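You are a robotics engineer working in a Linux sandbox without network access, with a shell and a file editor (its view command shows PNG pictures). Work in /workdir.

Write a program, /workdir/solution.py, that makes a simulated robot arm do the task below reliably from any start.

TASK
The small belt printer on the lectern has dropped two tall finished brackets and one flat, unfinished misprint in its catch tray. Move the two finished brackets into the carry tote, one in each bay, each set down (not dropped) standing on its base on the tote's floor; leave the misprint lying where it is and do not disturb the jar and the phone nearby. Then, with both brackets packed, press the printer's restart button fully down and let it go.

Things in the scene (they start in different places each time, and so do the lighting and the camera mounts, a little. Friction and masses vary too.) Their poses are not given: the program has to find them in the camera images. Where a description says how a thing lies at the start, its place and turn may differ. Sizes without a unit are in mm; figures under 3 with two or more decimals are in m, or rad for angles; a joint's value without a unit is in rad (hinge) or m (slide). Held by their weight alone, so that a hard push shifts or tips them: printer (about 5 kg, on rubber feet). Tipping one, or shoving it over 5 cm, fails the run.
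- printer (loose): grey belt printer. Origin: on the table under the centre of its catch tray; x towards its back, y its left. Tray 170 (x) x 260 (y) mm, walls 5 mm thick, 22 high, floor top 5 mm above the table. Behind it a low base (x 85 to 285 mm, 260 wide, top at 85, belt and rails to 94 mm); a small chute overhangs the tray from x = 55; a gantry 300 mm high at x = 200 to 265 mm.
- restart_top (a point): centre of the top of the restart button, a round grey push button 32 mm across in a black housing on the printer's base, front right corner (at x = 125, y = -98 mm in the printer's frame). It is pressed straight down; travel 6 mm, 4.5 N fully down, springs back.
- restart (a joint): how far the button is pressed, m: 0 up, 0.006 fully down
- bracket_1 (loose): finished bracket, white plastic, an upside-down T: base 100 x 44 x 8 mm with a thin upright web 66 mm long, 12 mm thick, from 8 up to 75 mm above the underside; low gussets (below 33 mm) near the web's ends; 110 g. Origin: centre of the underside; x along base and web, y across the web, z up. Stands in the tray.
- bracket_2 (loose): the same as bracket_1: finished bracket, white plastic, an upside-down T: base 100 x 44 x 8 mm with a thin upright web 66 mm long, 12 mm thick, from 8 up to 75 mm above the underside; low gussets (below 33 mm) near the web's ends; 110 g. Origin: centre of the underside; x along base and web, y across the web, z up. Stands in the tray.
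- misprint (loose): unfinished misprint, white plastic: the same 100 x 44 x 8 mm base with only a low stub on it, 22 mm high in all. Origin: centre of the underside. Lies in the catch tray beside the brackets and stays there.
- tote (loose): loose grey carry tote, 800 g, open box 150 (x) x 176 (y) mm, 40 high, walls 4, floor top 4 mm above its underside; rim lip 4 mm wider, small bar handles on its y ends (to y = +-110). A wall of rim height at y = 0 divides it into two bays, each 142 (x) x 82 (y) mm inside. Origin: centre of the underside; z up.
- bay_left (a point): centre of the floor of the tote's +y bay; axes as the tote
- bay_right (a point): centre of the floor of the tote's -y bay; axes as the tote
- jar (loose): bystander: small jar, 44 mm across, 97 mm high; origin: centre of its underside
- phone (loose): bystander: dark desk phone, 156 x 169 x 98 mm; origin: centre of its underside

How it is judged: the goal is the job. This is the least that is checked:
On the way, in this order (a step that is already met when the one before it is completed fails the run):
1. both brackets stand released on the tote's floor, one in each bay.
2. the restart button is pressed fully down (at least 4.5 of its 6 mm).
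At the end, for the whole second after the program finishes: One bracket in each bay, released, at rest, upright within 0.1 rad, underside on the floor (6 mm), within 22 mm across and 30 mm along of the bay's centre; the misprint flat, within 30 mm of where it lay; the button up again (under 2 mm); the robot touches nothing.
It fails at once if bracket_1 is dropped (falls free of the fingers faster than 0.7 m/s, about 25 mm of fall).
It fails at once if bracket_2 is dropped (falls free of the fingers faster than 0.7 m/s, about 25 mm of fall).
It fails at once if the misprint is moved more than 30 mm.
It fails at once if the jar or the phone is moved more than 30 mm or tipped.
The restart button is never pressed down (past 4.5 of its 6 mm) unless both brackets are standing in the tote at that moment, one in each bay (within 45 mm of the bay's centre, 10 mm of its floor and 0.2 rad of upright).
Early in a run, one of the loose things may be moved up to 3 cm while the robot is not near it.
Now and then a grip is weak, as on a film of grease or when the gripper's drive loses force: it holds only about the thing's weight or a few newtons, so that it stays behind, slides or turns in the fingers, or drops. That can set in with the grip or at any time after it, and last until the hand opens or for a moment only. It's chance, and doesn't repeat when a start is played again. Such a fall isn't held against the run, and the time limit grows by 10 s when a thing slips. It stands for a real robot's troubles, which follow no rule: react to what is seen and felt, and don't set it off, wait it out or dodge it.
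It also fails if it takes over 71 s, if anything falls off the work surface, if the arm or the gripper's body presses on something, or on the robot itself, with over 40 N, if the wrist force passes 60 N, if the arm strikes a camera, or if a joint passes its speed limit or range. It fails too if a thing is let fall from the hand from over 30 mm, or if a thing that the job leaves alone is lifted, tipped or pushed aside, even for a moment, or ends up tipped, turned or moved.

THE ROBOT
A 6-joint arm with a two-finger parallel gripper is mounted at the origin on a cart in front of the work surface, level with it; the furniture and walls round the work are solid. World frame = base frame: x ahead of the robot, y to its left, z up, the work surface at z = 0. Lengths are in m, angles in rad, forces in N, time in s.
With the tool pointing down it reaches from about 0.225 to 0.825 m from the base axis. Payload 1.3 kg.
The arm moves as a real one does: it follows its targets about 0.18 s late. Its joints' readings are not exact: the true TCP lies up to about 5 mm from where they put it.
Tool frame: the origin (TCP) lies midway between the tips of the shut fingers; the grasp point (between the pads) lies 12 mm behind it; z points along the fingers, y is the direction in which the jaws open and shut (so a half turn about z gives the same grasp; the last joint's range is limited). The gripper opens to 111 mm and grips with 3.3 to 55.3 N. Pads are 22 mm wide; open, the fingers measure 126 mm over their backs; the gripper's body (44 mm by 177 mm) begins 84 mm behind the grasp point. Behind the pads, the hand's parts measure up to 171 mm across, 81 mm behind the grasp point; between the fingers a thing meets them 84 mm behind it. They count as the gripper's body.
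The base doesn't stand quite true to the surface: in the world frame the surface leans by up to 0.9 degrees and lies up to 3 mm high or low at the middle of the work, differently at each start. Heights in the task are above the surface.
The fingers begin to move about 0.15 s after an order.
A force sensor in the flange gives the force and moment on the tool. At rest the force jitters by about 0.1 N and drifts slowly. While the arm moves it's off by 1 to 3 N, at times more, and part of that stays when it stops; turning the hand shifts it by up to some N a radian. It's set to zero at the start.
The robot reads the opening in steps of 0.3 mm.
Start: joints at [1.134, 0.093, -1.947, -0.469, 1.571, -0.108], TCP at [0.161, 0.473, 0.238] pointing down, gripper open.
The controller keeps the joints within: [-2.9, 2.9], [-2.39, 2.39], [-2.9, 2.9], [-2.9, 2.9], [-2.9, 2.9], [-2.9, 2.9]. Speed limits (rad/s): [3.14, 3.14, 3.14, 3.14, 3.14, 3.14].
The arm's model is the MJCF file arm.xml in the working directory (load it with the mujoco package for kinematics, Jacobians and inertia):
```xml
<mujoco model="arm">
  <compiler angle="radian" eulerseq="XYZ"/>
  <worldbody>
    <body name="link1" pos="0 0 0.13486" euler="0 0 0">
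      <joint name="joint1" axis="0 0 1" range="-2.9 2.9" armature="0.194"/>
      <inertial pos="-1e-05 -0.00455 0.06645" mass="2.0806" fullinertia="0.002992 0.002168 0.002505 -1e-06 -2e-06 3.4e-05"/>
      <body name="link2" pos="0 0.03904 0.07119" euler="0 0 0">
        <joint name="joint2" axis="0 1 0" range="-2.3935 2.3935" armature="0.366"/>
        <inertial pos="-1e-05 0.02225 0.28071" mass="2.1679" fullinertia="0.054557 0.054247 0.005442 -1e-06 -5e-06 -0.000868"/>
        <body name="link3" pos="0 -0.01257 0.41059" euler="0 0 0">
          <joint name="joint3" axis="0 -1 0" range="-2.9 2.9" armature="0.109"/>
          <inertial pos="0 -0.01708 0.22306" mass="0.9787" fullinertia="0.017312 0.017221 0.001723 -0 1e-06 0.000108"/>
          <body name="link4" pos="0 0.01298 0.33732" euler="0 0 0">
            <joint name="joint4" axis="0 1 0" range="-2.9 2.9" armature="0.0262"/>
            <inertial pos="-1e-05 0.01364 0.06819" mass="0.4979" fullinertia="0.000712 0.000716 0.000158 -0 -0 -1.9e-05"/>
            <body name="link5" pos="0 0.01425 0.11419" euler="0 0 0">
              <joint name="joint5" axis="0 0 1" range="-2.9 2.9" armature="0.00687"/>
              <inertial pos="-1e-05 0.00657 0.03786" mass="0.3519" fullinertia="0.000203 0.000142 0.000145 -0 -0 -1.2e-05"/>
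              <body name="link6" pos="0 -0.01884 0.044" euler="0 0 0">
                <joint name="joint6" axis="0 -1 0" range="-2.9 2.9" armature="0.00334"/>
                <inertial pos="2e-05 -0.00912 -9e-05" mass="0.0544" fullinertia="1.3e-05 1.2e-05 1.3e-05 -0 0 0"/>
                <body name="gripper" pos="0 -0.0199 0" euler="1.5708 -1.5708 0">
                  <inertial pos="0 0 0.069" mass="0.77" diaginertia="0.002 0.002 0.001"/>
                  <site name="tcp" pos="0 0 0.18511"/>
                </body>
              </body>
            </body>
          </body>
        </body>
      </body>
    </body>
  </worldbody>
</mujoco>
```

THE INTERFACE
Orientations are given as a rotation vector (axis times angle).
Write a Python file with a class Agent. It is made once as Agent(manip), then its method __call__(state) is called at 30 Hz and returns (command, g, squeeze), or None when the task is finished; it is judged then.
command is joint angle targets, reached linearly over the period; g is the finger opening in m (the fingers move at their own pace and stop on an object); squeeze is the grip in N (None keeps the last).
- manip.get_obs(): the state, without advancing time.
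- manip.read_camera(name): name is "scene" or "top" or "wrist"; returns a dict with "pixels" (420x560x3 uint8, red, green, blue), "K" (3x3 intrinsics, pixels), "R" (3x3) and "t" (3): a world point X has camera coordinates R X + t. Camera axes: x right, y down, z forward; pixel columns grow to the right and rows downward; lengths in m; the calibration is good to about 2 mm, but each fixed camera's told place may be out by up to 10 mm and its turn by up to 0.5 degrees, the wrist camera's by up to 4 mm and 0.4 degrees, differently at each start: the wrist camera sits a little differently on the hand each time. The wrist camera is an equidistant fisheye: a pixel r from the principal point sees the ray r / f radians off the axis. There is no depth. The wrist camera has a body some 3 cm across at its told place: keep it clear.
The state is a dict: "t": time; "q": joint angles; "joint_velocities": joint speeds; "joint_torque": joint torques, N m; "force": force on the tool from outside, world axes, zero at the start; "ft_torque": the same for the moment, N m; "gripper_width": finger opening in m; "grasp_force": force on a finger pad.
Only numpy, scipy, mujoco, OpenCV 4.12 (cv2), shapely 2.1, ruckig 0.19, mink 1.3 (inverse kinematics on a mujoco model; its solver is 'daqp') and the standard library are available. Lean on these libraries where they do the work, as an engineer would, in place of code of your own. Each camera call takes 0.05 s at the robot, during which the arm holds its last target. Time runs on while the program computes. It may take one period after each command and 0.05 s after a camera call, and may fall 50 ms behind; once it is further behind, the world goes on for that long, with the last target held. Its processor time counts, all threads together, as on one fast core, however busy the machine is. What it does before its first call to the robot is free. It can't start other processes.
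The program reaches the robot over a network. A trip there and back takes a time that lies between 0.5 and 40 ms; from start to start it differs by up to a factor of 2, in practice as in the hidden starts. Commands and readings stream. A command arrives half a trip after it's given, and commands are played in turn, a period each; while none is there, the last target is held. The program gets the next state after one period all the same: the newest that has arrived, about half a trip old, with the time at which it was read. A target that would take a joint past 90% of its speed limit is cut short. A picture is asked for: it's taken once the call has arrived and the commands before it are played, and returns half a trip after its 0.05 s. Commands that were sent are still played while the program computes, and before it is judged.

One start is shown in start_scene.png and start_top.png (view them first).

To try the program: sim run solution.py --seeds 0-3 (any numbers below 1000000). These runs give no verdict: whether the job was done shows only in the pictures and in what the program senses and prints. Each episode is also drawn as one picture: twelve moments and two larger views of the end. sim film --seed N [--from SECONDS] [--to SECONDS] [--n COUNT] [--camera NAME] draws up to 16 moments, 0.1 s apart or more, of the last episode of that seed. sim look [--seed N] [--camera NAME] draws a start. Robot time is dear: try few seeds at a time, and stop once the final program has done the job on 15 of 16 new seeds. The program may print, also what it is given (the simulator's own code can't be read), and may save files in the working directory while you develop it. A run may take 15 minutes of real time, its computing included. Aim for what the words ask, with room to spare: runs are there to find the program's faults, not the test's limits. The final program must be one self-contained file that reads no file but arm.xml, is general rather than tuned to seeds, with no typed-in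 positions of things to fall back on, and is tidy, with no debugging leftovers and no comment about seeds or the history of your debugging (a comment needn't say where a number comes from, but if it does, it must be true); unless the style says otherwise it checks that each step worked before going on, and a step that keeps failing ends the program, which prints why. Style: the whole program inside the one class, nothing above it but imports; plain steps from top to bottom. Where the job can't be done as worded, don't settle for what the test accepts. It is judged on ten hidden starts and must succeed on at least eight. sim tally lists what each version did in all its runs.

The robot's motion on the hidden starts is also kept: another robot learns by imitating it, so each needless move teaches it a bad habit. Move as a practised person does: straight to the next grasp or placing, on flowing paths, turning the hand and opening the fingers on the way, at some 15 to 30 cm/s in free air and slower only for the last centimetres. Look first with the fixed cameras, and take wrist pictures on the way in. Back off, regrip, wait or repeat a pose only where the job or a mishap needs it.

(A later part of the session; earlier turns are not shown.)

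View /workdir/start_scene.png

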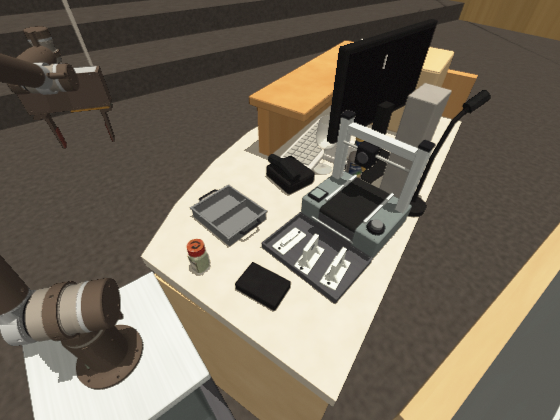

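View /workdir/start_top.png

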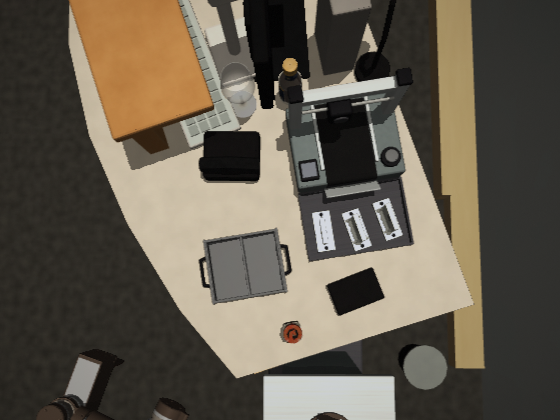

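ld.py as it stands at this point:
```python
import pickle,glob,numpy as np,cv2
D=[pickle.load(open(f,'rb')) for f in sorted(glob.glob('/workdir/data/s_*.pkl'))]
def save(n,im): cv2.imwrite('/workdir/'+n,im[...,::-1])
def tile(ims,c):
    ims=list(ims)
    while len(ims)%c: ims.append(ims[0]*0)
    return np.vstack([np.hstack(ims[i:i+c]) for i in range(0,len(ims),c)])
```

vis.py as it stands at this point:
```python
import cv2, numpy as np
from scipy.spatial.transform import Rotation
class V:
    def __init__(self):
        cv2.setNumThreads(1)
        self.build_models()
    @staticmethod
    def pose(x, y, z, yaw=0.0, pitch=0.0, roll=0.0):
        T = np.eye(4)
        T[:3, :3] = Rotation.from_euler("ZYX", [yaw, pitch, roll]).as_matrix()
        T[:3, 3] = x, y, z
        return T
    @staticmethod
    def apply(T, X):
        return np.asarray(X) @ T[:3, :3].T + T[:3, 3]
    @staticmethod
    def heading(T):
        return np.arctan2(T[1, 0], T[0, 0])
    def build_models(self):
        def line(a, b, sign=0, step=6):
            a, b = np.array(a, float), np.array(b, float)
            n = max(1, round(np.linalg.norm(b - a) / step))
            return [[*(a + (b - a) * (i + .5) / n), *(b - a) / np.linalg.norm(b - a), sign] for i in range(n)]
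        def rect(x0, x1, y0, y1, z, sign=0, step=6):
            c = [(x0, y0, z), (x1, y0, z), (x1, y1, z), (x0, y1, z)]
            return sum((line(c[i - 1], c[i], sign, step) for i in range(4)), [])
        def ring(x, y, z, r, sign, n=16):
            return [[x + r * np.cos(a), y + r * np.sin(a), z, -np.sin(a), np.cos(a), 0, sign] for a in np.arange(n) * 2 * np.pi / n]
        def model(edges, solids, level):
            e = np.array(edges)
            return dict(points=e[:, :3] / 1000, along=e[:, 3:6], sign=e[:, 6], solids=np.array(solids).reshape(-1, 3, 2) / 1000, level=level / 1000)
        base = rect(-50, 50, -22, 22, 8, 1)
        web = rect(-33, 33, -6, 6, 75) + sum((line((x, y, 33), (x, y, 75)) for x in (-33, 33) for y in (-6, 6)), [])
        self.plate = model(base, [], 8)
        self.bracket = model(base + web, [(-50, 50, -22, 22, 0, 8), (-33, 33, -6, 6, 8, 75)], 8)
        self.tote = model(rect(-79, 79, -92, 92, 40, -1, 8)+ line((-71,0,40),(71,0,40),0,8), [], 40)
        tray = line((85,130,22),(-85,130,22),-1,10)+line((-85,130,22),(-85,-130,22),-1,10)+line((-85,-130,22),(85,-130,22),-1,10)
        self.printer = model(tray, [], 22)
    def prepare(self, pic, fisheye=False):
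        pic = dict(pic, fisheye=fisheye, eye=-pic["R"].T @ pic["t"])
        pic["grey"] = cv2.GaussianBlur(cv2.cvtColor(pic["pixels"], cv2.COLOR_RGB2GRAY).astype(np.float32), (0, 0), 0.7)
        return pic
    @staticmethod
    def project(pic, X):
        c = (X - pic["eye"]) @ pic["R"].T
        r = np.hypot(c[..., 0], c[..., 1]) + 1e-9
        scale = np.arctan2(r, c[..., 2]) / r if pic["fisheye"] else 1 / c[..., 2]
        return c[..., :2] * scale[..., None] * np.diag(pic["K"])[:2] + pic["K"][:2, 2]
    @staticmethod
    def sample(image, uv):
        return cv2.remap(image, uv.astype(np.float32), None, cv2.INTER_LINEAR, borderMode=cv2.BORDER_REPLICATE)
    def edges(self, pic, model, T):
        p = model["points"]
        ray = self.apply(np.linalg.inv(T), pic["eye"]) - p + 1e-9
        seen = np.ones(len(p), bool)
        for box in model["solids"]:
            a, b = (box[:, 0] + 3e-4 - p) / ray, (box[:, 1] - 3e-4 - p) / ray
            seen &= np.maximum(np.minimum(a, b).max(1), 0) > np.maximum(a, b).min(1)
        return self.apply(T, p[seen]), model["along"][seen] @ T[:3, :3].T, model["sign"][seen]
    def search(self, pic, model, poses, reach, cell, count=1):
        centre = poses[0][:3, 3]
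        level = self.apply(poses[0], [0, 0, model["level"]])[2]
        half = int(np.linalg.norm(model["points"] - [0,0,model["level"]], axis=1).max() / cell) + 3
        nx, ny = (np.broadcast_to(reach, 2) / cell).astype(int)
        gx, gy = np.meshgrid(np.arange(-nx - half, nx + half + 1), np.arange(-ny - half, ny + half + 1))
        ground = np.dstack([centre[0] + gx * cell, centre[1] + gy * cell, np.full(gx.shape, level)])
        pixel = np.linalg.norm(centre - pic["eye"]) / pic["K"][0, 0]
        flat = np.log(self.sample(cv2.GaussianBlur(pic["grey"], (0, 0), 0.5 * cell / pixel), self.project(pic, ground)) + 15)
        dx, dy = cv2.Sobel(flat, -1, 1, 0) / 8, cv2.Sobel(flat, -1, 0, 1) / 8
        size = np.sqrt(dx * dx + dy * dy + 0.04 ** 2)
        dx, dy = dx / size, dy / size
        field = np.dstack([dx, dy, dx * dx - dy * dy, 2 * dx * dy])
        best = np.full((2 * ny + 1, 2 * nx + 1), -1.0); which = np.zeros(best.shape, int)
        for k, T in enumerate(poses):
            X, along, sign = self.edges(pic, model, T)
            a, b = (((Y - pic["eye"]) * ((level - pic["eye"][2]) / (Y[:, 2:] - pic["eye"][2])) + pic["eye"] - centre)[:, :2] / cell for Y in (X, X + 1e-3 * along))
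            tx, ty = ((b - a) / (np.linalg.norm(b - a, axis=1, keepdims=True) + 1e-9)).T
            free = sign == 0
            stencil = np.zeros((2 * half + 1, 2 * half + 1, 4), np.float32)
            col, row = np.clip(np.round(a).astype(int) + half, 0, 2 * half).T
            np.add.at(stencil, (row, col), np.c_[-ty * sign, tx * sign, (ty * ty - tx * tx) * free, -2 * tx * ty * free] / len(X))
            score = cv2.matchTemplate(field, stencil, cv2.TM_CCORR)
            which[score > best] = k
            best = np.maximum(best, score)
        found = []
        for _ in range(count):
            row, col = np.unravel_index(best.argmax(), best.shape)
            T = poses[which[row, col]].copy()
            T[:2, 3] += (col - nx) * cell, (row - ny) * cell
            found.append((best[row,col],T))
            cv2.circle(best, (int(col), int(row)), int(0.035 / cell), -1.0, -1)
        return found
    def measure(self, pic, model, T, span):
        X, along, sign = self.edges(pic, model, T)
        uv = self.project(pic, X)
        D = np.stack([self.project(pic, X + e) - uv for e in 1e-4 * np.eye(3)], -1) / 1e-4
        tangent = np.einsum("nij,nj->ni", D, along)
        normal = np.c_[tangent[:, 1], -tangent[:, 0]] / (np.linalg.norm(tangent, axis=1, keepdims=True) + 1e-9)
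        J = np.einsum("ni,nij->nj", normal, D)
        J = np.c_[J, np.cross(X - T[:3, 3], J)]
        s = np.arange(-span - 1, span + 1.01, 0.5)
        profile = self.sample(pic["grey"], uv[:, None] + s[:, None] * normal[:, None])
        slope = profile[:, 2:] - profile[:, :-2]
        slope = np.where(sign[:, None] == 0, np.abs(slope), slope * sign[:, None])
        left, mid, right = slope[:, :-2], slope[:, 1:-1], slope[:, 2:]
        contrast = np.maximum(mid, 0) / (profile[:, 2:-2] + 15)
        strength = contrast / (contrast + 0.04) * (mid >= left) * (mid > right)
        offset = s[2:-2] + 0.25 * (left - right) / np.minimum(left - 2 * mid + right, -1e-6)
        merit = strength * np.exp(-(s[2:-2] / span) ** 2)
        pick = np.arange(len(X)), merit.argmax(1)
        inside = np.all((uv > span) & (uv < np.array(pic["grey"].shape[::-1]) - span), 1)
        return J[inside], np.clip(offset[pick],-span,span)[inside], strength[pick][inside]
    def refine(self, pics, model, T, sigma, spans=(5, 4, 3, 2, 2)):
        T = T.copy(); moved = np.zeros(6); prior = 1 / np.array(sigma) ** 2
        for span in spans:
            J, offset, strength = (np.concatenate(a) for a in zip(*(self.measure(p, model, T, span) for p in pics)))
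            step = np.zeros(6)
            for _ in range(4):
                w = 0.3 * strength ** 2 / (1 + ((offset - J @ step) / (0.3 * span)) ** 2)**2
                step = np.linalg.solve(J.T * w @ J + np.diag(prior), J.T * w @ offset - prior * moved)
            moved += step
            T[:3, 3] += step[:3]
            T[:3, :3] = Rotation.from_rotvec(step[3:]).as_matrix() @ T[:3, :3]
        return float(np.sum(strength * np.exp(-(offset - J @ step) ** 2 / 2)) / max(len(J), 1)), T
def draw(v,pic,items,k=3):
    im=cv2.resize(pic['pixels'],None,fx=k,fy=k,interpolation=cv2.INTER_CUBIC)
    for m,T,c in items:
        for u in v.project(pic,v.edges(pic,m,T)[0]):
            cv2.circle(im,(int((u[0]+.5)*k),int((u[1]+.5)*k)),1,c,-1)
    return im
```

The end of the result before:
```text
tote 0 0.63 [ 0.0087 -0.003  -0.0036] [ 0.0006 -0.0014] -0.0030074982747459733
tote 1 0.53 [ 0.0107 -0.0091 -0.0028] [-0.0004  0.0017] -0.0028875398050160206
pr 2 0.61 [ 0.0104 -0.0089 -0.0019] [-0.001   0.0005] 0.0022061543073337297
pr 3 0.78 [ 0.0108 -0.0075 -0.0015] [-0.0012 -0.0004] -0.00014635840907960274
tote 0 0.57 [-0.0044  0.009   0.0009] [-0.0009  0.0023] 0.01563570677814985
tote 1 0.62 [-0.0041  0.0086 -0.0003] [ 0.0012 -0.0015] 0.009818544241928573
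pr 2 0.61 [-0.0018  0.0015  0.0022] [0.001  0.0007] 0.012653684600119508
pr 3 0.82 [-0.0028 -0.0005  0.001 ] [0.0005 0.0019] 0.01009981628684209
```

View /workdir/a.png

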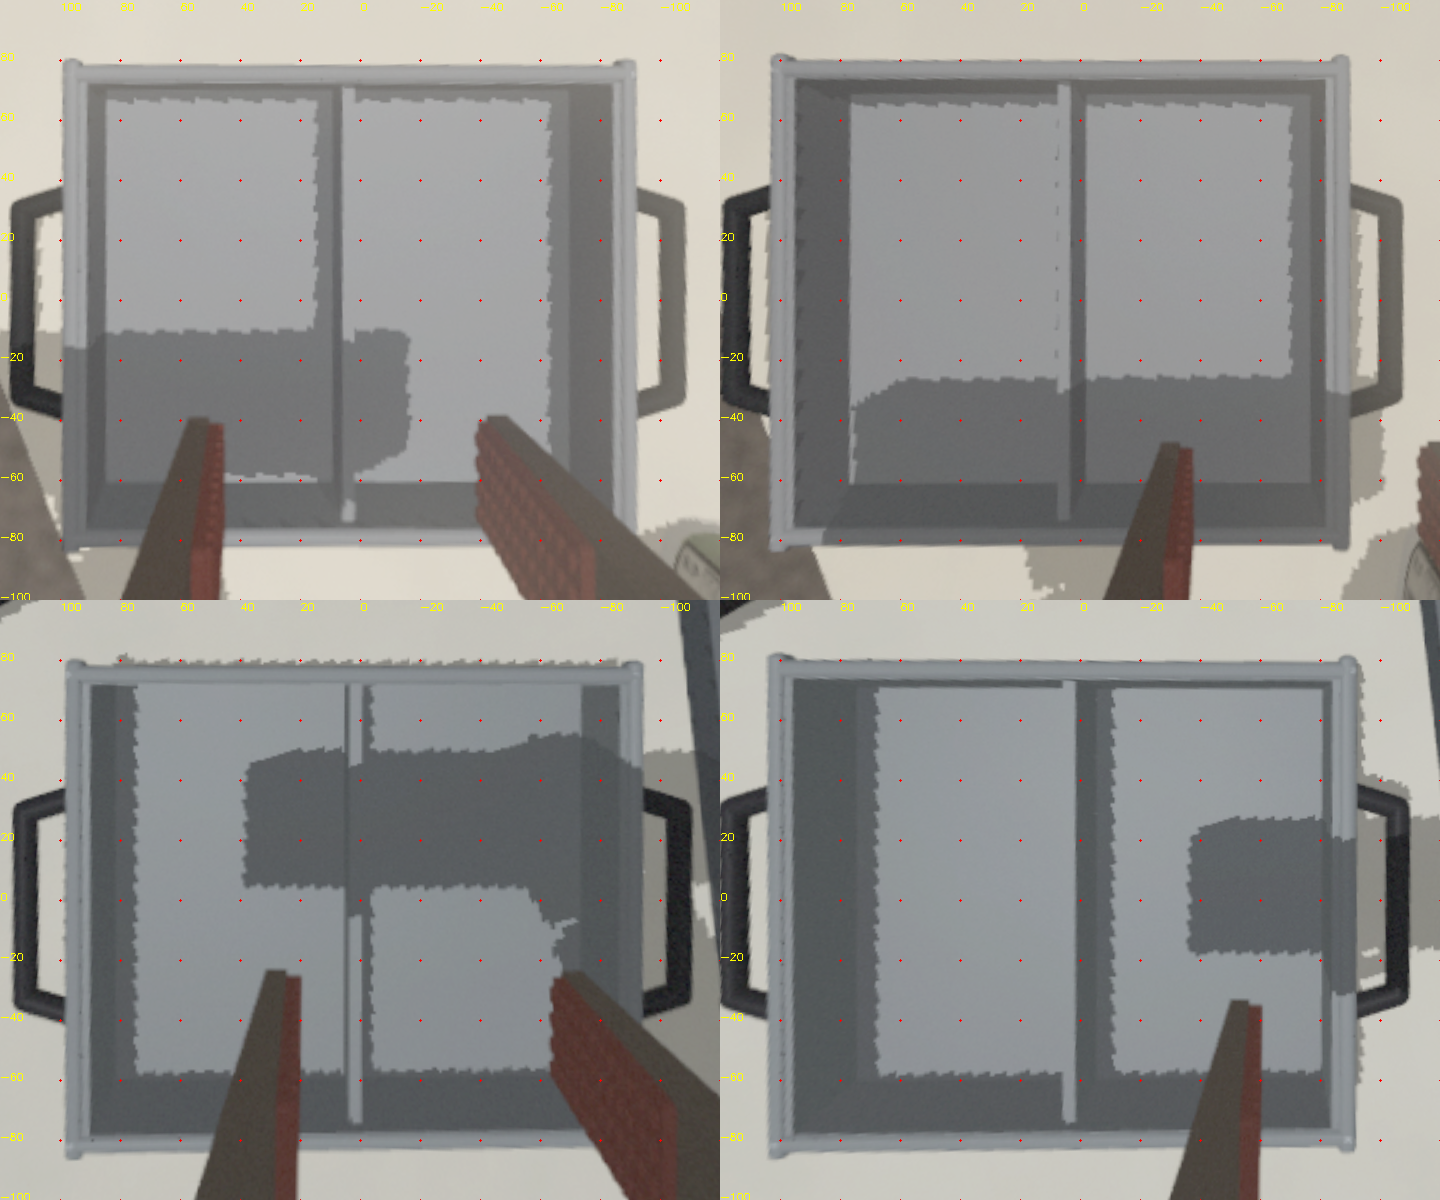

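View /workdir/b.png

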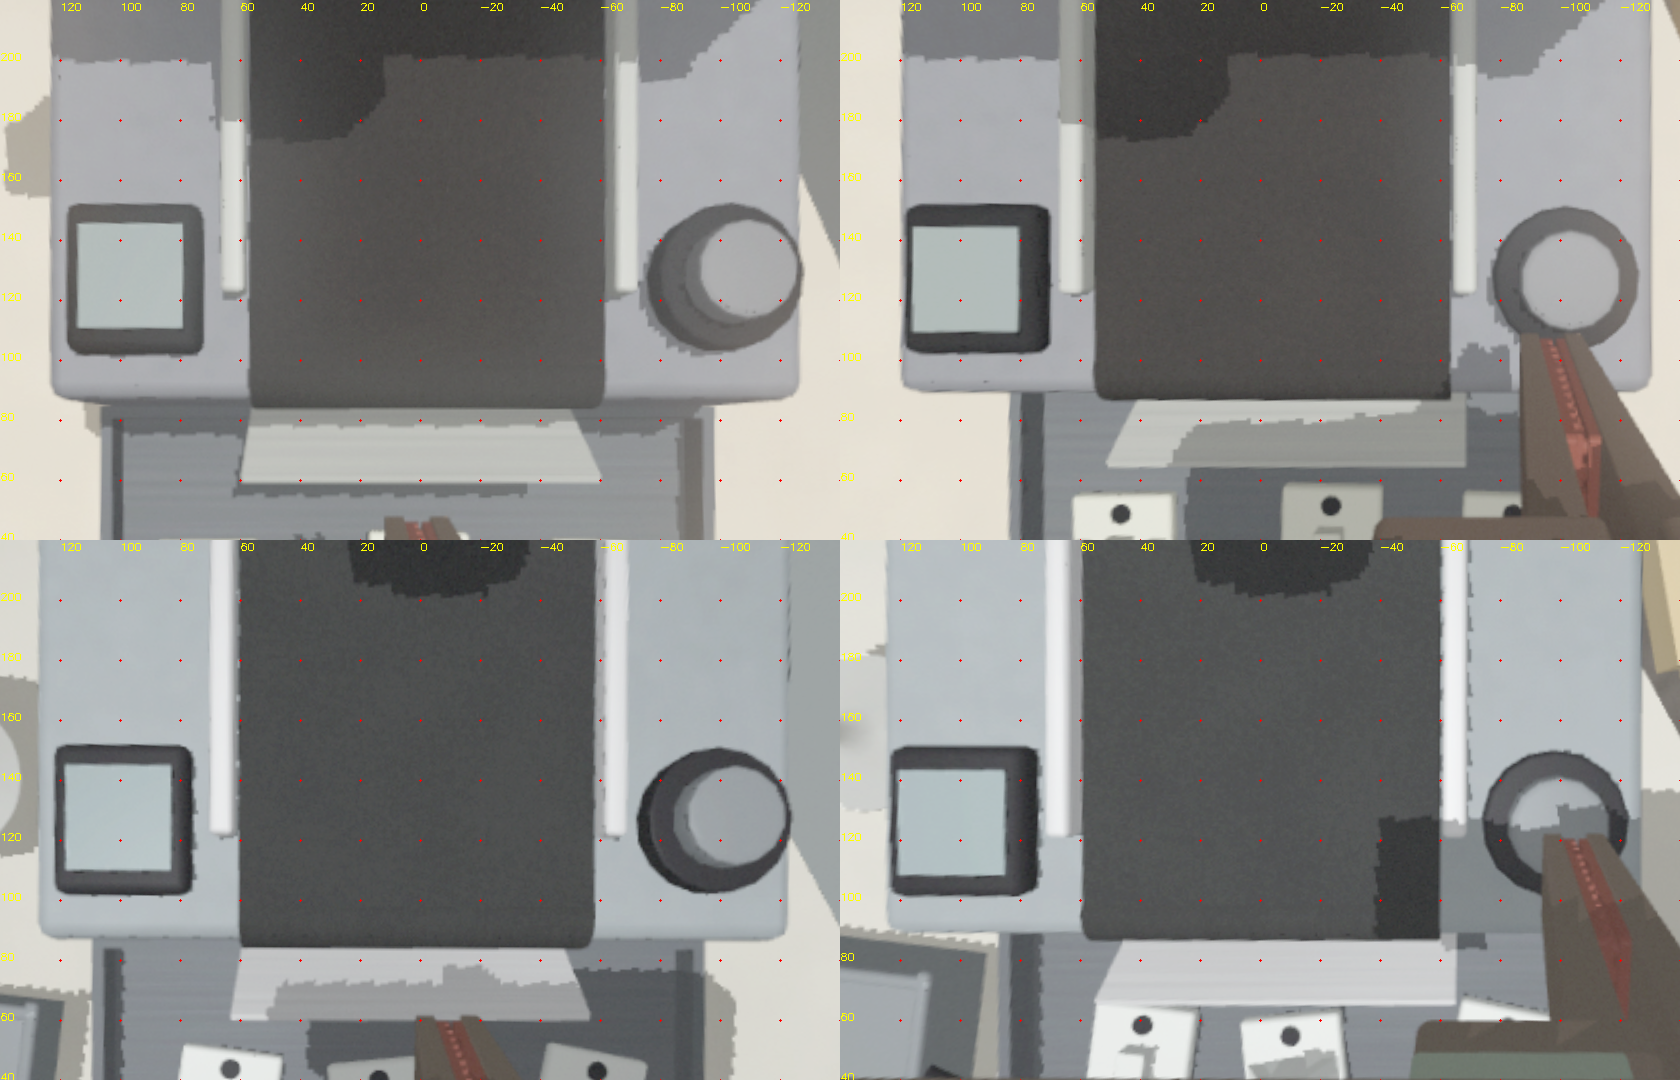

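```bash
cd /workdir; cat > solution.py <<'E'
import cv2
import mink
import mujoco
import numpy as np
import ruckig
from scipy.spatial.transform import Rotation
from shapely import MultiPoint, Point


class Agent:
    """Packs the two finished brackets into the tote, then presses the restart button.

    Poses are 4x4 matrices in the world frame. A "hand" pose sits at the TCP with x towards the
    wrist camera, y along the jaws and z up the fingers. The steps are generators: each bare
    `yield` lets one control period pass while the hand keeps moving towards its goal.
    """

    PERIOD = 1 / 30
    SPEED = 0.28           # m/s in free air
    CREEP = 0.02           # m/s when feeling for contact
    SQUEEZE = 35.0         # N
    OPEN = 0.05            # finger opening round a web
    GRIP_HEIGHT = 0.036    # fingertips above a bracket's underside, just clear of the gussets
    TRAVEL = 0.14          # fingertip height of the empty hand, above jar, phone and brackets
    LEAN = 0.22            # rad the hand leans back at the button, to keep its camera off the gantry
    BUTTON = (0.125, -0.098, 0.107)
    TRIES = 4
    ON_TABLE = (0.02, 0.02, 1e-4, 1e-4, 1e-4, 0.2)    # how far a fit may shift (m) and turn (rad)
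    UPRIGHT = (0.02, 0.02, 0.005, 0.01, 0.01, 0.2)
    ANYHOW = (0.02, 0.02, 0.02, 0.2, 0.2, 0.2)

    class Failure(Exception):
        """A step keeps failing; the message says why."""

    def __init__(self, manip):
        cv2.setNumThreads(1)
        self.manip = manip
        arm = mujoco.MjModel.from_xml_path("arm.xml")
        self.commanded, self.sensed = mink.Configuration(arm), mink.Configuration(arm)
        self.tcp_task = mink.FrameTask("tcp", "site", position_cost=1.0, orientation_cost=0.3)
        self.build_models()
        self.steps = self.job()

    def __call__(self, state):
        self.state = state
        try:
            next(self.steps)
        except StopIteration:
            return None
        except self.Failure as reason:
            print(f"Stopped at {state['t']:.1f} s: {reason}")
            return None
        return self.next_joints(), self.opening, self.SQUEEZE

    # ------------------------------------------------------------------ the job

    def job(self):
        self.start_motion()
        self.survey()
        # The bracket nearer the tote goes first, into the far bay: neither passes over the other.
        self.brackets.sort(key=lambda B: self.distance(B, self.tote))
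        sides = sorted((1, -1), key=lambda side: -self.distance(self.bay(side), self.printer))
        for which, side in enumerate(sides):
            yield from self.pack(which, side)
        yield from self.press_button()
        print("Both brackets are packed and the restart button was pressed.")

    def survey(self):
        """Find printer, tote, parts and jar from above; tell the parts apart from the side."""
        top, side, wrist = self.look("top"), self.look("scene"), self.look("wrist", calibrate=True)
        middle, reach = self.pose(0.525, 0, 0), (0.3, 0.5)
        score, self.printer = self.find(top, self.printer_model, self.turns(middle, 1.0, 0.06), reach, 0.006, self.ON_TABLE, 3)[0]
        if score < 0.45:
            raise self.Failure("the printer is not in the top picture")
        score, self.tote = self.find(top, self.tote_model, self.turns(middle, np.pi / 2, 0.07), reach, 0.005, self.ON_TABLE, 4)[0]
        if score < 0.35:
            raise self.Failure("the tote is not in the top picture")
        floor = self.printer @ self.pose(0, 0, 0.005)
        found = self.find(top, self.plate_model, self.turns(floor, np.pi / 2, 0.1), (0.09, 0.13), 0.003, self.ON_TABLE, 3)
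        if found[-1][0] < 0.5:
            raise self.Failure("fewer than three parts are seen in the tray")
        self.jar = self.find_jar(top)

        _, from_side = self.find(side, self.printer_model, [self.printer], 0.04, 0.003, self.UPRIGHT)[0]
        to_side = from_side @ np.linalg.inv(self.printer)
        webs = [self.refine(side, self.web_model, to_side @ T, [0.002] * 3 + [0.02] * 3, (2, 2))[0] for _, T in found]
        self.misprint, *self.brackets = (found[i][1] for i in np.argsort(webs))
        self.webs = webs

    def pack(self, which, side):
        """Move one bracket into one bay, starting over from wherever it is after a mishap."""
        for _ in range(self.TRIES):
            trouble = yield from self.pick(which)
            trouble = trouble or (yield from self.carry(which, side))
            trouble = trouble or (yield from self.set_down(which, side))
            if not trouble:
                return
            print(f"{self.state['t']:.1f} s, bracket {which + 1}: {trouble}")
            raise self.Failure(trouble)
        raise self.Failure(f"bracket {which + 1} is not packed after {self.TRIES} tries: {trouble}")

    def pick(self, which):
        self.opening = self.OPEN
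        self.aim_across(self.grasp(self.brackets[which]))
        self.aim_height(self.TRAVEL, within=self.to_go() / self.SPEED)
        yield from self.until(lambda: self.to_go() < 0.09)

        pic = self.look("wrist")
        score, printer = self.find(pic, self.printer_model, self.turns(self.printer, 0.1, 0.05), 0.055, 0.004, self.UPRIGHT)[0]
        if score > 0.35:
            shift = printer @ np.linalg.inv(self.printer)
            self.printer, self.misprint = printer, shift @ self.misprint
            self.brackets[which:] = [shift @ B for B in self.brackets[which:]]
        yield
        score, B = self.find(pic, self.bracket_model, self.turns(self.brackets[which], 0.3, 0.075), 0.036, 0.002, self.UPRIGHT)[0]
        if score < 0.35:
            return "it is not where it was"
        self.aim_across(self.grasp(B))
        yield from self.until(lambda: self.to_go() < 0.02)
        self.aim_height(self.grasp(B)[2, 3], 0.15)
        yield from self.until(lambda: self.goal_height() < self.TRAVEL - 0.015)
        score, B = self.refine(self.look("wrist"), self.bracket_model, B, self.UPRIGHT)
        self.brackets[which] = B
        self.aim_across(self.grasp(B))
        self.aim_height(self.grasp(B)[2, 3], 0.15)
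        yield from self.until(lambda: self.hand()[2, 3] < self.grasp(B)[2, 3] + 0.008)

        self.opening = 0.0
        yield
        self.jar = self.find_jar(self.look("top")) or self.jar
        yield from self.until(lambda: self.state["grasp_force"] > 0.6 * self.SQUEEZE, 1.5)
        if not self.holding():
            return "the fingers did not shut on its web"
        self.held = np.linalg.inv(self.grasp(B)) @ B

    def carry(self, which, side):
        lift = self.clear_height(which, self.bay(side))
        self.aim_height(lift - self.held[2, 3])
        yield from self.until(lambda: self.goal_height() > lift - self.held[2, 3] - 0.03)
        self.aim_across(self.placing(side))
        yield from self.until(lambda: self.to_go() < 0.06 or not self.holding())
        if not self.holding():
            return "it slipped out of the fingers"
        pic = self.look("wrist")
        score, B = self.refine(pic, self.bracket_model, pic["hand"] @ self.held, self.ANYHOW, (10, 8, 5, 3, 2))
        self.held = np.linalg.inv(pic["hand"]) @ B
        pic["blockers"] += [(B, box) for box in self.bracket_model["solids"]]
        score, tote = self.find(pic, self.tote_model, self.turns(self.tote, 0.2, 0.04), 0.055, 0.003, self.UPRIGHT)[0]
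        if score > 0.3:
            self.tote = tote
        self.aim_across(self.placing(side))
        yield from self.until(lambda: self.to_go() < 0.012)

    def set_down(self, which, side):
        floor = self.placing(side)[2, 3]
        felt = yield from self.feel_down(floor + 0.008, floor - 0.008, 4.0)
        if not self.holding():
            return "it slipped out of the fingers"
        self.opening = self.OPEN
        yield from self.until(lambda: self.state["gripper_width"] > 0.025, 1.0)
        self.aim_height(self.TRAVEL)
        yield from self.until(lambda: self.goal_height() > 0.105)
        score, B = self.find(self.look("wrist"), self.bracket_model, [self.bay(side)], 0.02, 0.002, self.UPRIGHT)[0]
        self.brackets[which] = B

    def press_button(self):
        # Swing past the front of the printer, well clear of its gantry.
        self.opening = 0.0
        self.aim_across(self.printer @ self.pose(0.07, -0.06, 0, pitch=-self.LEAN))
        self.aim_height(self.TRAVEL + 0.02)
        yield from self.until(lambda: self.to_go() < 0.13)
        self.aim_across(self.pressing())
        yield from self.until(lambda: self.to_go() < 0.05)
        score, printer = self.find(self.look("wrist"), self.panel_model, [self.printer], 0.035, 0.002, self.UPRIGHT)[0]
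        if score > 0.35:
            self.printer = printer
        self.aim_across(self.pressing())
        yield from self.until(lambda: self.to_go() < 0.02)
        top = self.pressing()[2, 3]
        felt = yield from self.feel_down(top + 0.004, top - 0.02, 9.0)
        yield from self.wait(0.2)
        self.aim_height(top + 0.04)
        yield from self.until(lambda: self.hand()[2, 3] > top + 0.035)

    # ------------------------------------------------------------------ where the hand goes

    def bay(self, side):
        return self.tote @ self.pose(0, side * 0.043, 0.004)

    def grasp(self, B):
        return self.facing(B, self.printer) @ self.pose(0, 0, self.GRIP_HEIGHT)

    def placing(self, side):
        return self.facing(self.bay(side), self.hand() @ self.held) @ np.linalg.inv(self.held)

    def pressing(self):
        return self.printer @ self.pose(*self.BUTTON) @ self.pose(0.004, 0, 0.002, pitch=-self.LEAN)

    def clear_height(self, which, goal):
        """Height of the carried bracket's underside that clears everything on its way."""
        swept = self.footprint(self.brackets[which]).union(self.footprint(goal)).convex_hull
        if self.jar is None or swept.distance(self.jar) < 0.055:
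            return 0.125
        if swept.distance(self.footprint(self.brackets[1 - which])) < 0.012:
            return 0.105
        return 0.07

    def footprint(self, B):
        return MultiPoint(self.apply(B, self.bracket_model["points"])[:, :2]).convex_hull

    def holding(self):
        return 0.008 < self.state["gripper_width"] < 0.018

    # ------------------------------------------------------------------ motion

    def start_motion(self):
        """Two jerk-limited generators, across (x, y, turns) and height, so that moves blend."""
        self.commanded.update(self.state["q"])
        self.opening = self.state["gripper_width"]
        self.axes = [(ruckig.Ruckig(n, self.PERIOD), ruckig.InputParameter(n), ruckig.OutputParameter(n)) for n in (5, 1)]
        self.across, self.height = self.axes[0][1], self.axes[1][1]
        self.across.synchronization = ruckig.Synchronization.Phase
        self.across.max_acceleration, self.across.max_jerk = [0.7, 0.7, 4, 3, 3], [4, 4, 20, 15, 15]
        self.height.max_acceleration, self.height.max_jerk = [0.9], [6]
        hand = self.hand()
        self.across.current_position, self.height.current_position = [*hand[:2, 3], *self.angles(hand)], [hand[2, 3]]
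        self.aim_across(hand)
        self.aim_height(hand[2, 3])

    def aim_across(self, T):
        way = np.abs(T[:2, 3] - self.across.current_position[:2])
        share = np.maximum(way / (np.linalg.norm(way) + 1e-9), 0.4)
        self.across.max_velocity = [*self.SPEED * share, 1.3, 0.9, 0.9]
        self.across.target_position = [*T[:2, 3], *self.angles(T)]

    def aim_height(self, z, speed=0.2, within=0.0, end_speed=0.0):
        if z < self.goal_height() and within > 0:
            speed = float(np.clip((self.goal_height() - z) / within, 0.04, speed))
        self.height.max_velocity, self.height.target_position, self.height.target_velocity = [speed], [z], [end_speed]

    def feel_down(self, slow_below, lowest, push):
        """Go down, slowly at the end, until the hand is pushed back. Says whether it was."""
        self.aim_height(slow_below, 0.15, end_speed=-self.CREEP)
        forces = []
        while self.goal_height() > lowest + 1e-4:
            if self.goal_height() < slow_below + 0.001:
                self.aim_height(lowest, self.CREEP)
            forces.append(self.state["force"][2])
            if forces[-1] - np.median(forces) > push + (0 if self.goal_height() < slow_below else 6):
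                self.aim_height(self.hand()[2, 3] - 0.001)
                return True
            yield
        return False

    def to_go(self):
        return np.linalg.norm(np.subtract(self.across.target_position, self.across.current_position) * [1, 1, 0.1, 0.1, 0.1])

    def goal_height(self):
        return self.height.current_position[0]

    def until(self, done, patience=6.0):
        deadline = self.state["t"] + patience
        while not done() and self.state["t"] < deadline:
            yield

    def wait(self, seconds):
        yield from self.until(lambda: False, seconds)

    def next_joints(self):
        for generator, now, after in self.axes:
            generator.update(now, after)
            after.pass_to_input(now)
        x, y, *angles = self.across.current_position
        tool = self.pose(x, y, self.goal_height(), *angles) @ np.diag([1, -1, -1, 1])
        self.tcp_task.set_target(mink.SE3.from_matrix(tool))
        for _ in range(2):
            speeds = mink.solve_ik(self.commanded, [self.tcp_task], self.PERIOD, "daqp", damping=1e-6)
            self.commanded.integrate_inplace(speeds, self.PERIOD)
        return self.commanded.q

    def hand(self):
        self.sensed.update(self.state["q"])
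        return self.sensed.get_transform_frame_to_world("tcp", "site").as_matrix() @ np.diag([1, -1, -1, 1])

    # ------------------------------------------------------------------ vision

    def build_models(self):
        """Edge models, in mm. An edge point has a place, a direction and (if known) a bright side."""
        def line(a, b, bright=(0, 0, 0), outline=False, step=6):
            a, b = np.array(a, float), np.array(b, float)
            length = np.linalg.norm(b - a)
            n = max(1, round(length / step))
            return [[*(a + (b - a) * (i + 0.5) / n), *(b - a) / length, *bright, outline] for i in range(n)]

        def frame(x, y, half_x, half_y, z, inside, outline=False, step=6):
            return [point for s in (-1, 1) for point in
                    line((x - half_x, y + s * half_y, z), (x + half_x, y + s * half_y, z), (0, -s * inside, 0), outline, step)
                    + line((x + s * half_x, y - half_y, z), (x + s * half_x, y + half_y, z), (-s * inside, 0, 0), outline, step)]

        def ring(x, y, z, radius, inside):
            turn = np.linspace(0, 2 * np.pi, 24, endpoint=False)
            return [[x + radius * c, y + radius * s, z, -s, c, 0, -inside * c, -inside * s, 0, False]
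                    for c, s in zip(np.cos(turn), np.sin(turn))]

        def box(bounds, inside, step=6):
            bounds, points = np.reshape(bounds, (3, 2)), []
            for axis in range(3):
                for ends in np.ndindex(2, 2):
                    ends = np.insert(ends, axis, 0)
                    a = bounds[range(3), ends]
                    b, inward = a.copy(), 1 - 2 * ends
                    b[axis], inward[axis] = bounds[axis, 1], 0
                    points += line(a, b, inside * inward, True, step)
            return points

        def model(points, solids, level):
            points = np.array(points, float)
            return {"points": points[:, :3] / 1000, "along": points[:, 3:6], "bright": points[:, 6:9],
                    "outline": points[:, 9] > 0, "solids": np.reshape(solids, (-1, 3, 2)) / 1000, "level": level / 1000}

        base, web = (-50, 50, -22, 22, 0, 8), (-33, 33, -6, 6, 8, 75)
        upper_web = [point for point in box(web, 0) if point[2] > 33]
        self.plate_model = model(frame(0, 0, 50, 22, 8, 1), [], 8)
        self.web_model = model(upper_web, [web], 75)
        self.bracket_model = model(box(base, 1) + upper_web, [base, web], 8)

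        tote = frame(0, 0, 77, 92, 39, -1, True, 8) + frame(0, 0, 71, 84, 40, -1, step=12)
        for s in (-1, 1):
            tote += line((-70, 2 * s, 40), (70, 2 * s, 40), (0, -s, 0), step=12)
            tote += line((-30, 110 * s, 32), (30, 110 * s, 32), (0, s, 0), step=4)
            tote += line((-28, 102 * s, 32), (28, 102 * s, 32), (0, -s, 0), step=4)
        self.tote_model = model(tote, [], 39)

        panel = ring(125, -98, 107, 16, 1) + ring(125, -98, 90, 25, -1) + frame(125, 98, 17.5, 17.5, 94, 1)
        panel += line((85, -55, 86), (85, 55, 86), (-1, 0, 0))
        for s in (-1, 1):
            panel += line((92, 60 * s, 90), (180, 60 * s, 90), (0, s, 0))
        tray = (-85, 85, -130, 130, 0, 22)
        self.panel_model = model(panel, [], 94)
        self.printer_model = model([point for point in box(tray, -1, 8) if point[0] < 84] + panel[::2], [tray], 22)

    def look(self, name, calibrate=False):
        """Take a picture. A wrist picture knows the hand's pose and what the hand hides."""
        pic = dict(self.manip.read_camera(name), fisheye=name == "wrist", blockers=[])
        pic["eye"] = -pic["R"].T @ pic["t"]
        pic["grey"] = cv2.GaussianBlur(cv2.cvtColor(pic["pixels"], cv2.COLOR_RGB2GRAY).astype(np.float32), (0, 0), 0.7)
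        if name == "wrist":
            camera = np.eye(4)
            camera[:3, :3], camera[:3, 3] = pic["R"].T, pic["eye"]
            if calibrate:
                self.mount = np.linalg.inv(camera) @ self.hand()
            pic["hand"] = camera @ self.mount
            gap = self.state["gripper_width"] / 2
            parts = [[(-0.2, 0.026), (-0.12, 0.12), (0.088, 0.14)]]
            parts += [[(-0.013, 0.013), sorted((s * (gap - 0.002), s * (gap + 0.014))), (-0.002, 0.09)] for s in (-1, 1)]
            pic["blockers"] = [(pic["hand"], np.array(part)) for part in parts]
        return pic

    def find_jar(self, top):
        """The jar's place, from its red lid; None if no such lid is seen."""
        hue, saturation, value = cv2.split(cv2.cvtColor(top["pixels"], cv2.COLOR_RGB2HSV))
        red = ((hue < 10) | (hue > 172)) & (saturation > 130) & (value > 70)
        _, _, stats, centres = cv2.connectedComponentsWithStats(cv2.morphologyEx(red.astype(np.uint8), cv2.MORPH_CLOSE, np.ones((5, 5))))
        lid = 0.044 * top["K"][0, 0] / (top["eye"][2] - 0.097)
        for (_, _, width, height, area), centre in zip(stats[1:], centres[1:]):
            if 0.75 * lid < min(width, height) and max(width, height) < 1.5 * lid and area > 0.4 * lid ** 2:
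                ray = top["R"].T @ np.linalg.solve(top["K"], [*centre, 1])
                return Point((top["eye"] + ray * (0.097 - top["eye"][2]) / ray[2])[:2])
        return None

    def find(self, pic, model, poses, reach, cell, freedom, count=1):
        """The best (score, pose) fits, best first, of the poses slid up to `reach` in x and y."""
        spans = (5, 4, 3, 2, 2) if pic["fisheye"] else (3, 2, 2, 1.5)
        fits = [self.refine(pic, model, T, freedom, spans) for T in self.search(pic, model, poses, reach, cell, count)]
        return sorted(fits, key=lambda fit: -fit[0])

    def search(self, pic, model, poses, reach, cell, count):
        """Match the model's edge directions against the picture, both laid flat on a level plane."""
        centre, eye = poses[0][:3, 3], pic["eye"]
        level = centre[2] + model["level"]

        def flatten(X):
            return (eye + (X - eye) * (level - eye[2]) / (X[:, 2:] - eye[2]) - centre)[:, :2] / cell

        stencils = []
        for T in poses:
            X, along, sign = self.edges(pic, model, T)
            tangent = flatten(X + 1e-3 * along) - flatten(X)
            tx, ty = (tangent / (np.linalg.norm(tangent, axis=1, keepdims=True) + 1e-9)).T
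            weights = np.c_[-ty * sign, tx * sign, (ty * ty - tx * tx) * (sign == 0), -2 * tx * ty * (sign == 0)]
            stencils.append((np.round(flatten(X)).astype(int), weights / max(len(X), 20)))
        cells = np.vstack([at for at, _ in stencils] + [[0, 0]])
        low, high = cells.min(0), cells.max(0)
        slide = (np.broadcast_to(reach, 2) / cell).astype(int)

        gx, gy = np.meshgrid(*(np.arange(low[i] - slide[i], high[i] + slide[i] + 1) * cell for i in range(2)))
        ground = np.dstack([centre[0] + gx, centre[1] + gy, np.full(gx.shape, level)])
        blur = 0.5 * cell * pic["K"][0, 0] / np.linalg.norm(centre - eye)
        flat = np.log(self.sample(cv2.GaussianBlur(pic["grey"], (0, 0), blur), self.project(pic, ground)) + 15)
        dx, dy = cv2.Sobel(flat, -1, 1, 0) / 8, cv2.Sobel(flat, -1, 0, 1) / 8
        size = np.sqrt(dx * dx + dy * dy + 0.04 ** 2)
        dx, dy = dx / size, dy / size
        field = np.dstack([dx, dy, dx * dx - dy * dy, 2 * dx * dy])

        scores = []
        for at, weights in stencils:
            stencil = np.zeros((*(high - low + 1)[::-1], 4), np.float32)
            np.add.at(stencil, tuple((at - low).T[::-1]), weights)
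            scores.append(cv2.matchTemplate(field, stencil, cv2.TM_CCORR))
        best, pick = np.max(scores, 0), np.argmax(scores, 0)
        found = []
        for _ in range(count):
            _, _, _, peak = cv2.minMaxLoc(best)
            found.append(self.pose(*(peak - slide) * cell, 0) @ poses[pick[peak[::-1]]])
            cv2.circle(best, peak, int(0.035 / cell), -1.0, -1)
        return found

    def refine(self, pic, model, T, freedom, spans=(5, 4, 3, 2, 2)):
        """Pull the model onto the nearest edges. Returns the share of them that fit, and the pose."""
        T, moved, prior = T.copy(), np.zeros(6), 1 / np.square(freedom)
        for span in spans:
            J, offset, strength = self.measure(pic, model, T, span)
            step = np.zeros(6)
            for _ in range(4):
                weight = 0.3 * (strength / (1 + ((offset - J @ step) / (0.5 * span)) ** 2)) ** 2
                step = np.linalg.solve(J.T * weight @ J + np.diag(prior), J.T * weight @ offset - prior * moved)
            moved += step
            T[:3, 3] += step[:3]
            T[:3, :3] = Rotation.from_rotvec(step[3:]).as_matrix() @ T[:3, :3]
        return np.sum(strength * np.exp(-(offset - J @ step) ** 2 / 2)) / max(len(J), 20), T

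    def measure(self, pic, model, T, span):
        """For each edge point: pixels per pose change, pixels to the picture's edge, its strength."""
        X, along, sign = self.edges(pic, model, T)
        if len(X) == 0:
            return np.zeros((0, 6)), np.zeros(0), np.zeros(0)
        uv = self.project(pic, X)
        per_metre = np.stack([self.project(pic, X + e) - uv for e in 1e-4 * np.eye(3)], -1) / 1e-4
        tangent = np.einsum("nij,nj->ni", per_metre, along)
        normal = np.c_[tangent[:, 1], -tangent[:, 0]] / (np.linalg.norm(tangent, axis=1, keepdims=True) + 1e-9)
        J = np.einsum("ni,nij->nj", normal, per_metre)

        s = np.arange(-span - 1, span + 1.01, 0.5)
        profile = self.sample(pic["grey"], uv[:, None] + s[:, None] * normal[:, None])
        slope = profile[:, 2:] - profile[:, :-2]
        slope = np.where(sign[:, None] == 0, np.abs(slope), slope * sign[:, None])
        left, mid, right, s = slope[:, :-2], slope[:, 1:-1], slope[:, 2:], s[2:-2]
        contrast = np.maximum(mid, 0) / (profile[:, 2:-2] + 15)
        strength = contrast / (contrast + 0.04) * (mid >= left) * (mid > right)
        offset = s + np.clip(0.25 * (left - right) / np.minimum(left - 2 * mid + right, -1e-6), -0.5, 0.5)
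        pick = np.arange(len(X)), np.argmax(strength * np.exp(-(s / span) ** 2), axis=1)
        return np.c_[J, np.cross(X - T[:3, 3], J)], offset[pick], strength[pick]

    def edges(self, pic, model, T):
        """The visible edge points, their directions and their sign: +1 if brighter to the left."""
        X, along, bright = self.apply(T, model["points"]), model["along"] @ T[:3, :3].T, model["bright"] @ T[:3, :3].T
        sign = np.sign(np.sum(np.cross(along, bright) * (pic["eye"] - X), axis=1))
        uv = self.project(pic, X)
        seen = np.all((uv > 4) & (uv < np.array(pic["grey"].shape[::-1]) - 5), axis=1)
        for frame, box in [(T, solid) for solid in model["solids"]] + pic["blockers"]:
            start, eye = (X - frame[:3, 3]) @ frame[:3, :3], (pic["eye"] - frame[:3, 3]) @ frame[:3, :3]
            a, b = ((face - start) / (eye - start + 1e-12) for face in (box[:, 0] + 1e-4, box[:, 1] - 1e-4))
            enter, leave = np.minimum(a, b).max(1), np.maximum(a, b).min(1)
            seen &= np.maximum(enter, 0) > leave
            sign[model["outline"] & (enter < leave)] = 0    # seen against the thing itself
        return X[seen], along[seen], sign[seen]

    @staticmethod
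    def project(pic, X):
        c = (X - pic["eye"]) @ pic["R"].T
        r = np.hypot(c[..., 0], c[..., 1]) + 1e-9
        scale = np.arctan2(r, c[..., 2]) / r if pic["fisheye"] else 1 / c[..., 2]
        return c[..., :2] * scale[..., None] * np.diag(pic["K"])[:2] + pic["K"][:2, 2]

    @staticmethod
    def sample(image, uv):
        return cv2.remap(image, uv.astype(np.float32), None, cv2.INTER_LINEAR, borderMode=cv2.BORDER_REPLICATE)

    # ------------------------------------------------------------------ poses

    @staticmethod
    def pose(x, y, z, yaw=0.0, pitch=0.0, roll=0.0):
        T = np.eye(4)
        T[:3, :3], T[:3, 3] = Rotation.from_euler("ZYX", [yaw, pitch, roll]).as_matrix(), (x, y, z)
        return T

    @staticmethod
    def angles(T):
        return Rotation.from_matrix(T[:3, :3]).as_euler("ZYX")

    @staticmethod
    def apply(T, X):
        return np.asarray(X) @ T[:3, :3].T + T[:3, 3]

    @staticmethod
    def distance(A, B):
        return np.linalg.norm(A[:2, 3] - B[:2, 3])

    def turns(self, T, most, step):
        n = round(most / step)
        return [T @ self.pose(0, 0, 0, yaw=i * step) for i in range(-n, n + 1)]

    def facing(self, T, other):
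        """T or its half turn, whichever points the way the other pose does."""
        return T if T[:3, 0] @ other[:3, 0] >= 0 else T @ self.pose(0, 0, 0, yaw=np.pi)
E
cat > dbg.py <<'E'
def draw(v,pic,items,k=2):
    import cv2
    im=cv2.resize(pic['pixels'],None,fx=k,fy=k,interpolation=cv2.INTER_CUBIC)
    for m,T in items:
        X,_,sg=v.edges(pic,m,T)
        for u,s in zip(v.project(pic,X),sg):
            cv2.circle(im,(int((u[0]+.5)*k),int((u[1]+.5)*k)),k//2,(255,0,0) if s else (0,160,255),-1)
    return im
class Fake:
    def __init__(s,d): s.d=d
    def read_camera(s,n): return s.d[n]
E
cat > t3.py <<'E'
from ld import *; from solution import Agent; from dbg import *; import time
ims=[]
for d in D:
    a=Agent(Fake(d)); a.state=d['st']; f0=a.find; sc=[]
    def f(*x):
        r=f0(*x); sc.append(np.round([q[0] for q in r],2)); return r
    a.find=f; t=time.time(); a.survey()
    y=lambda T:(np.linalg.inv(a.printer)@T)[1,3].round(3)
    print(*sc,np.sort(a.webs).round(2),y(a.misprint),a.jar and np.round(a.jar.coords[0],2),round(time.time()-t,2))
E
python t3.py
```

```text
[0.72 0.42 0.33] [0.59 0.34 0.29 0.24] [0.88 0.87 0.87] [0.41] [0.32 0.33 0.38] -0.006 [0.4  0.19] 0.91
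[0.81 0.26 0.22] [0.57 0.3  0.29 0.28] [0.89 0.89 0.85] [0.63] [0.35 0.55 0.68] 0.079 [0.35 0.09] 0.85
[0.78 0.35 0.24] [0.6  0.3  0.22 0.21] [0.9  0.9  0.89] [0.73] [0.35 0.56 0.7 ] -0.085 [0.35 0.16] 0.87
[0.82 0.44 0.31] [0.61 0.35 0.32 0.26] [0.9  0.89 0.86] [0.68] [0.2 0.5 0.7] -0.084 [0.4  0.14] 0.97
[0.78 0.37 0.34] [0.7  0.34 0.25 0.24] [0.88 0.88 0.87] [0.71] [0.18 0.53 0.73] -0.086 [0.38 0.12] 0.95
[0.8  0.38 0.32] [0.66 0.36 0.29 0.22] [0.88 0.87 0.87] [0.7] [0.17 0.52 0.68] 0.001 [0.37 0.09] 0.92
[0.71 0.36 0.3 ] [0.55 0.3  0.29 0.26] [0.88 0.88 0.87] [0.67] [0.26 0.54 0.72] -0.082 [0.31 0.14] 0.9
[0.8  0.35 0.33] [0.61 0.32 0.19 0.19] [0.89 0.89 0.88] [0.68] [0.22 0.53 0.68] -0.079 [0.38 0.1 ] 0.96
[0.82 0.45 0.37] [0.54 0.36 0.24 0.23] [0.9  0.88 0.88] [0.69] [0.29 0.65 0.65] -0.084 [0.36 0.08] 0.94
[0.72 0.48 0.48] [0.59 0.41 0.35 0.21] [0.89 0.89 0.88] [0.58] [0.35 0.57 0.59] 0.08 [0.37 0.15] 1.0
[0.75 0.33 0.29] [0.67 0.34 0.32 0.28] [0.88 0.88 0.87] [0.66] [0.2  0.54 0.68] -0.088 [0.34 0.13] 0.95
[0.78 0.29 0.26] [0.66 0.35 0.3  0.27] [0.9  0.89 0.89] [0.55] [0.33 0.52 0.52] 0.002 [0.4  0.11] 0.83
[0.81 0.37 0.31] [0.68 0.39 0.25 0.19] [0.88 0.88 0.88] [0.75] [0.33 0.66 0.7 ] -0.087 [0.33 0.1 ] 0.88
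[0.78 0.31 0.29] [0.62 0.36 0.29 0.27] [0.89 0.88 0.88] [0.74] [0.32 0.68 0.75] 0.079 [0.39 0.16] 0.92
[0.83 0.33 0.31] [0.64 0.38 0.28 0.25] [0.91 0.9  0.9 ] [0.66] [0.28 0.72 0.74] 0.085 [0.3  0.17] 0.87
[0.75 0.39 0.29] [0.68 0.24 0.21 0.21] [0.85 0.85 0.85] [0.76] [0.31 0.68 0.72] 0.086 [0.34 0.17] 0.89
[0.69 0.39 0.26] [0.66 0.39 0.38 0.25] [0.9  0.89 0.88] [0.69] [0.31 0.57 0.72] 0.002 [0.38 0.02] 0.89
[0.73 0.38 0.29] [0.54 0.29 0.28 0.21] [0.88 0.88 0.87] [0.51] [0.32 0.46 0.53] -0.079 [0.35 0.16] 0.92
[0.77 0.38 0.36] [0.56 0.3  0.27 0.21] [0.88 0.87 0.87] [0.68] [0.21 0.52 0.62] -0.003 [0.32 0.27] 0.95
[0.8  0.39 0.38] [0.63 0.37 0.28 0.19] [0.88 0.88 0.87] [0.7] [0.29 0.62 0.72] 0.004 [0.33 0.12] 0.97
```

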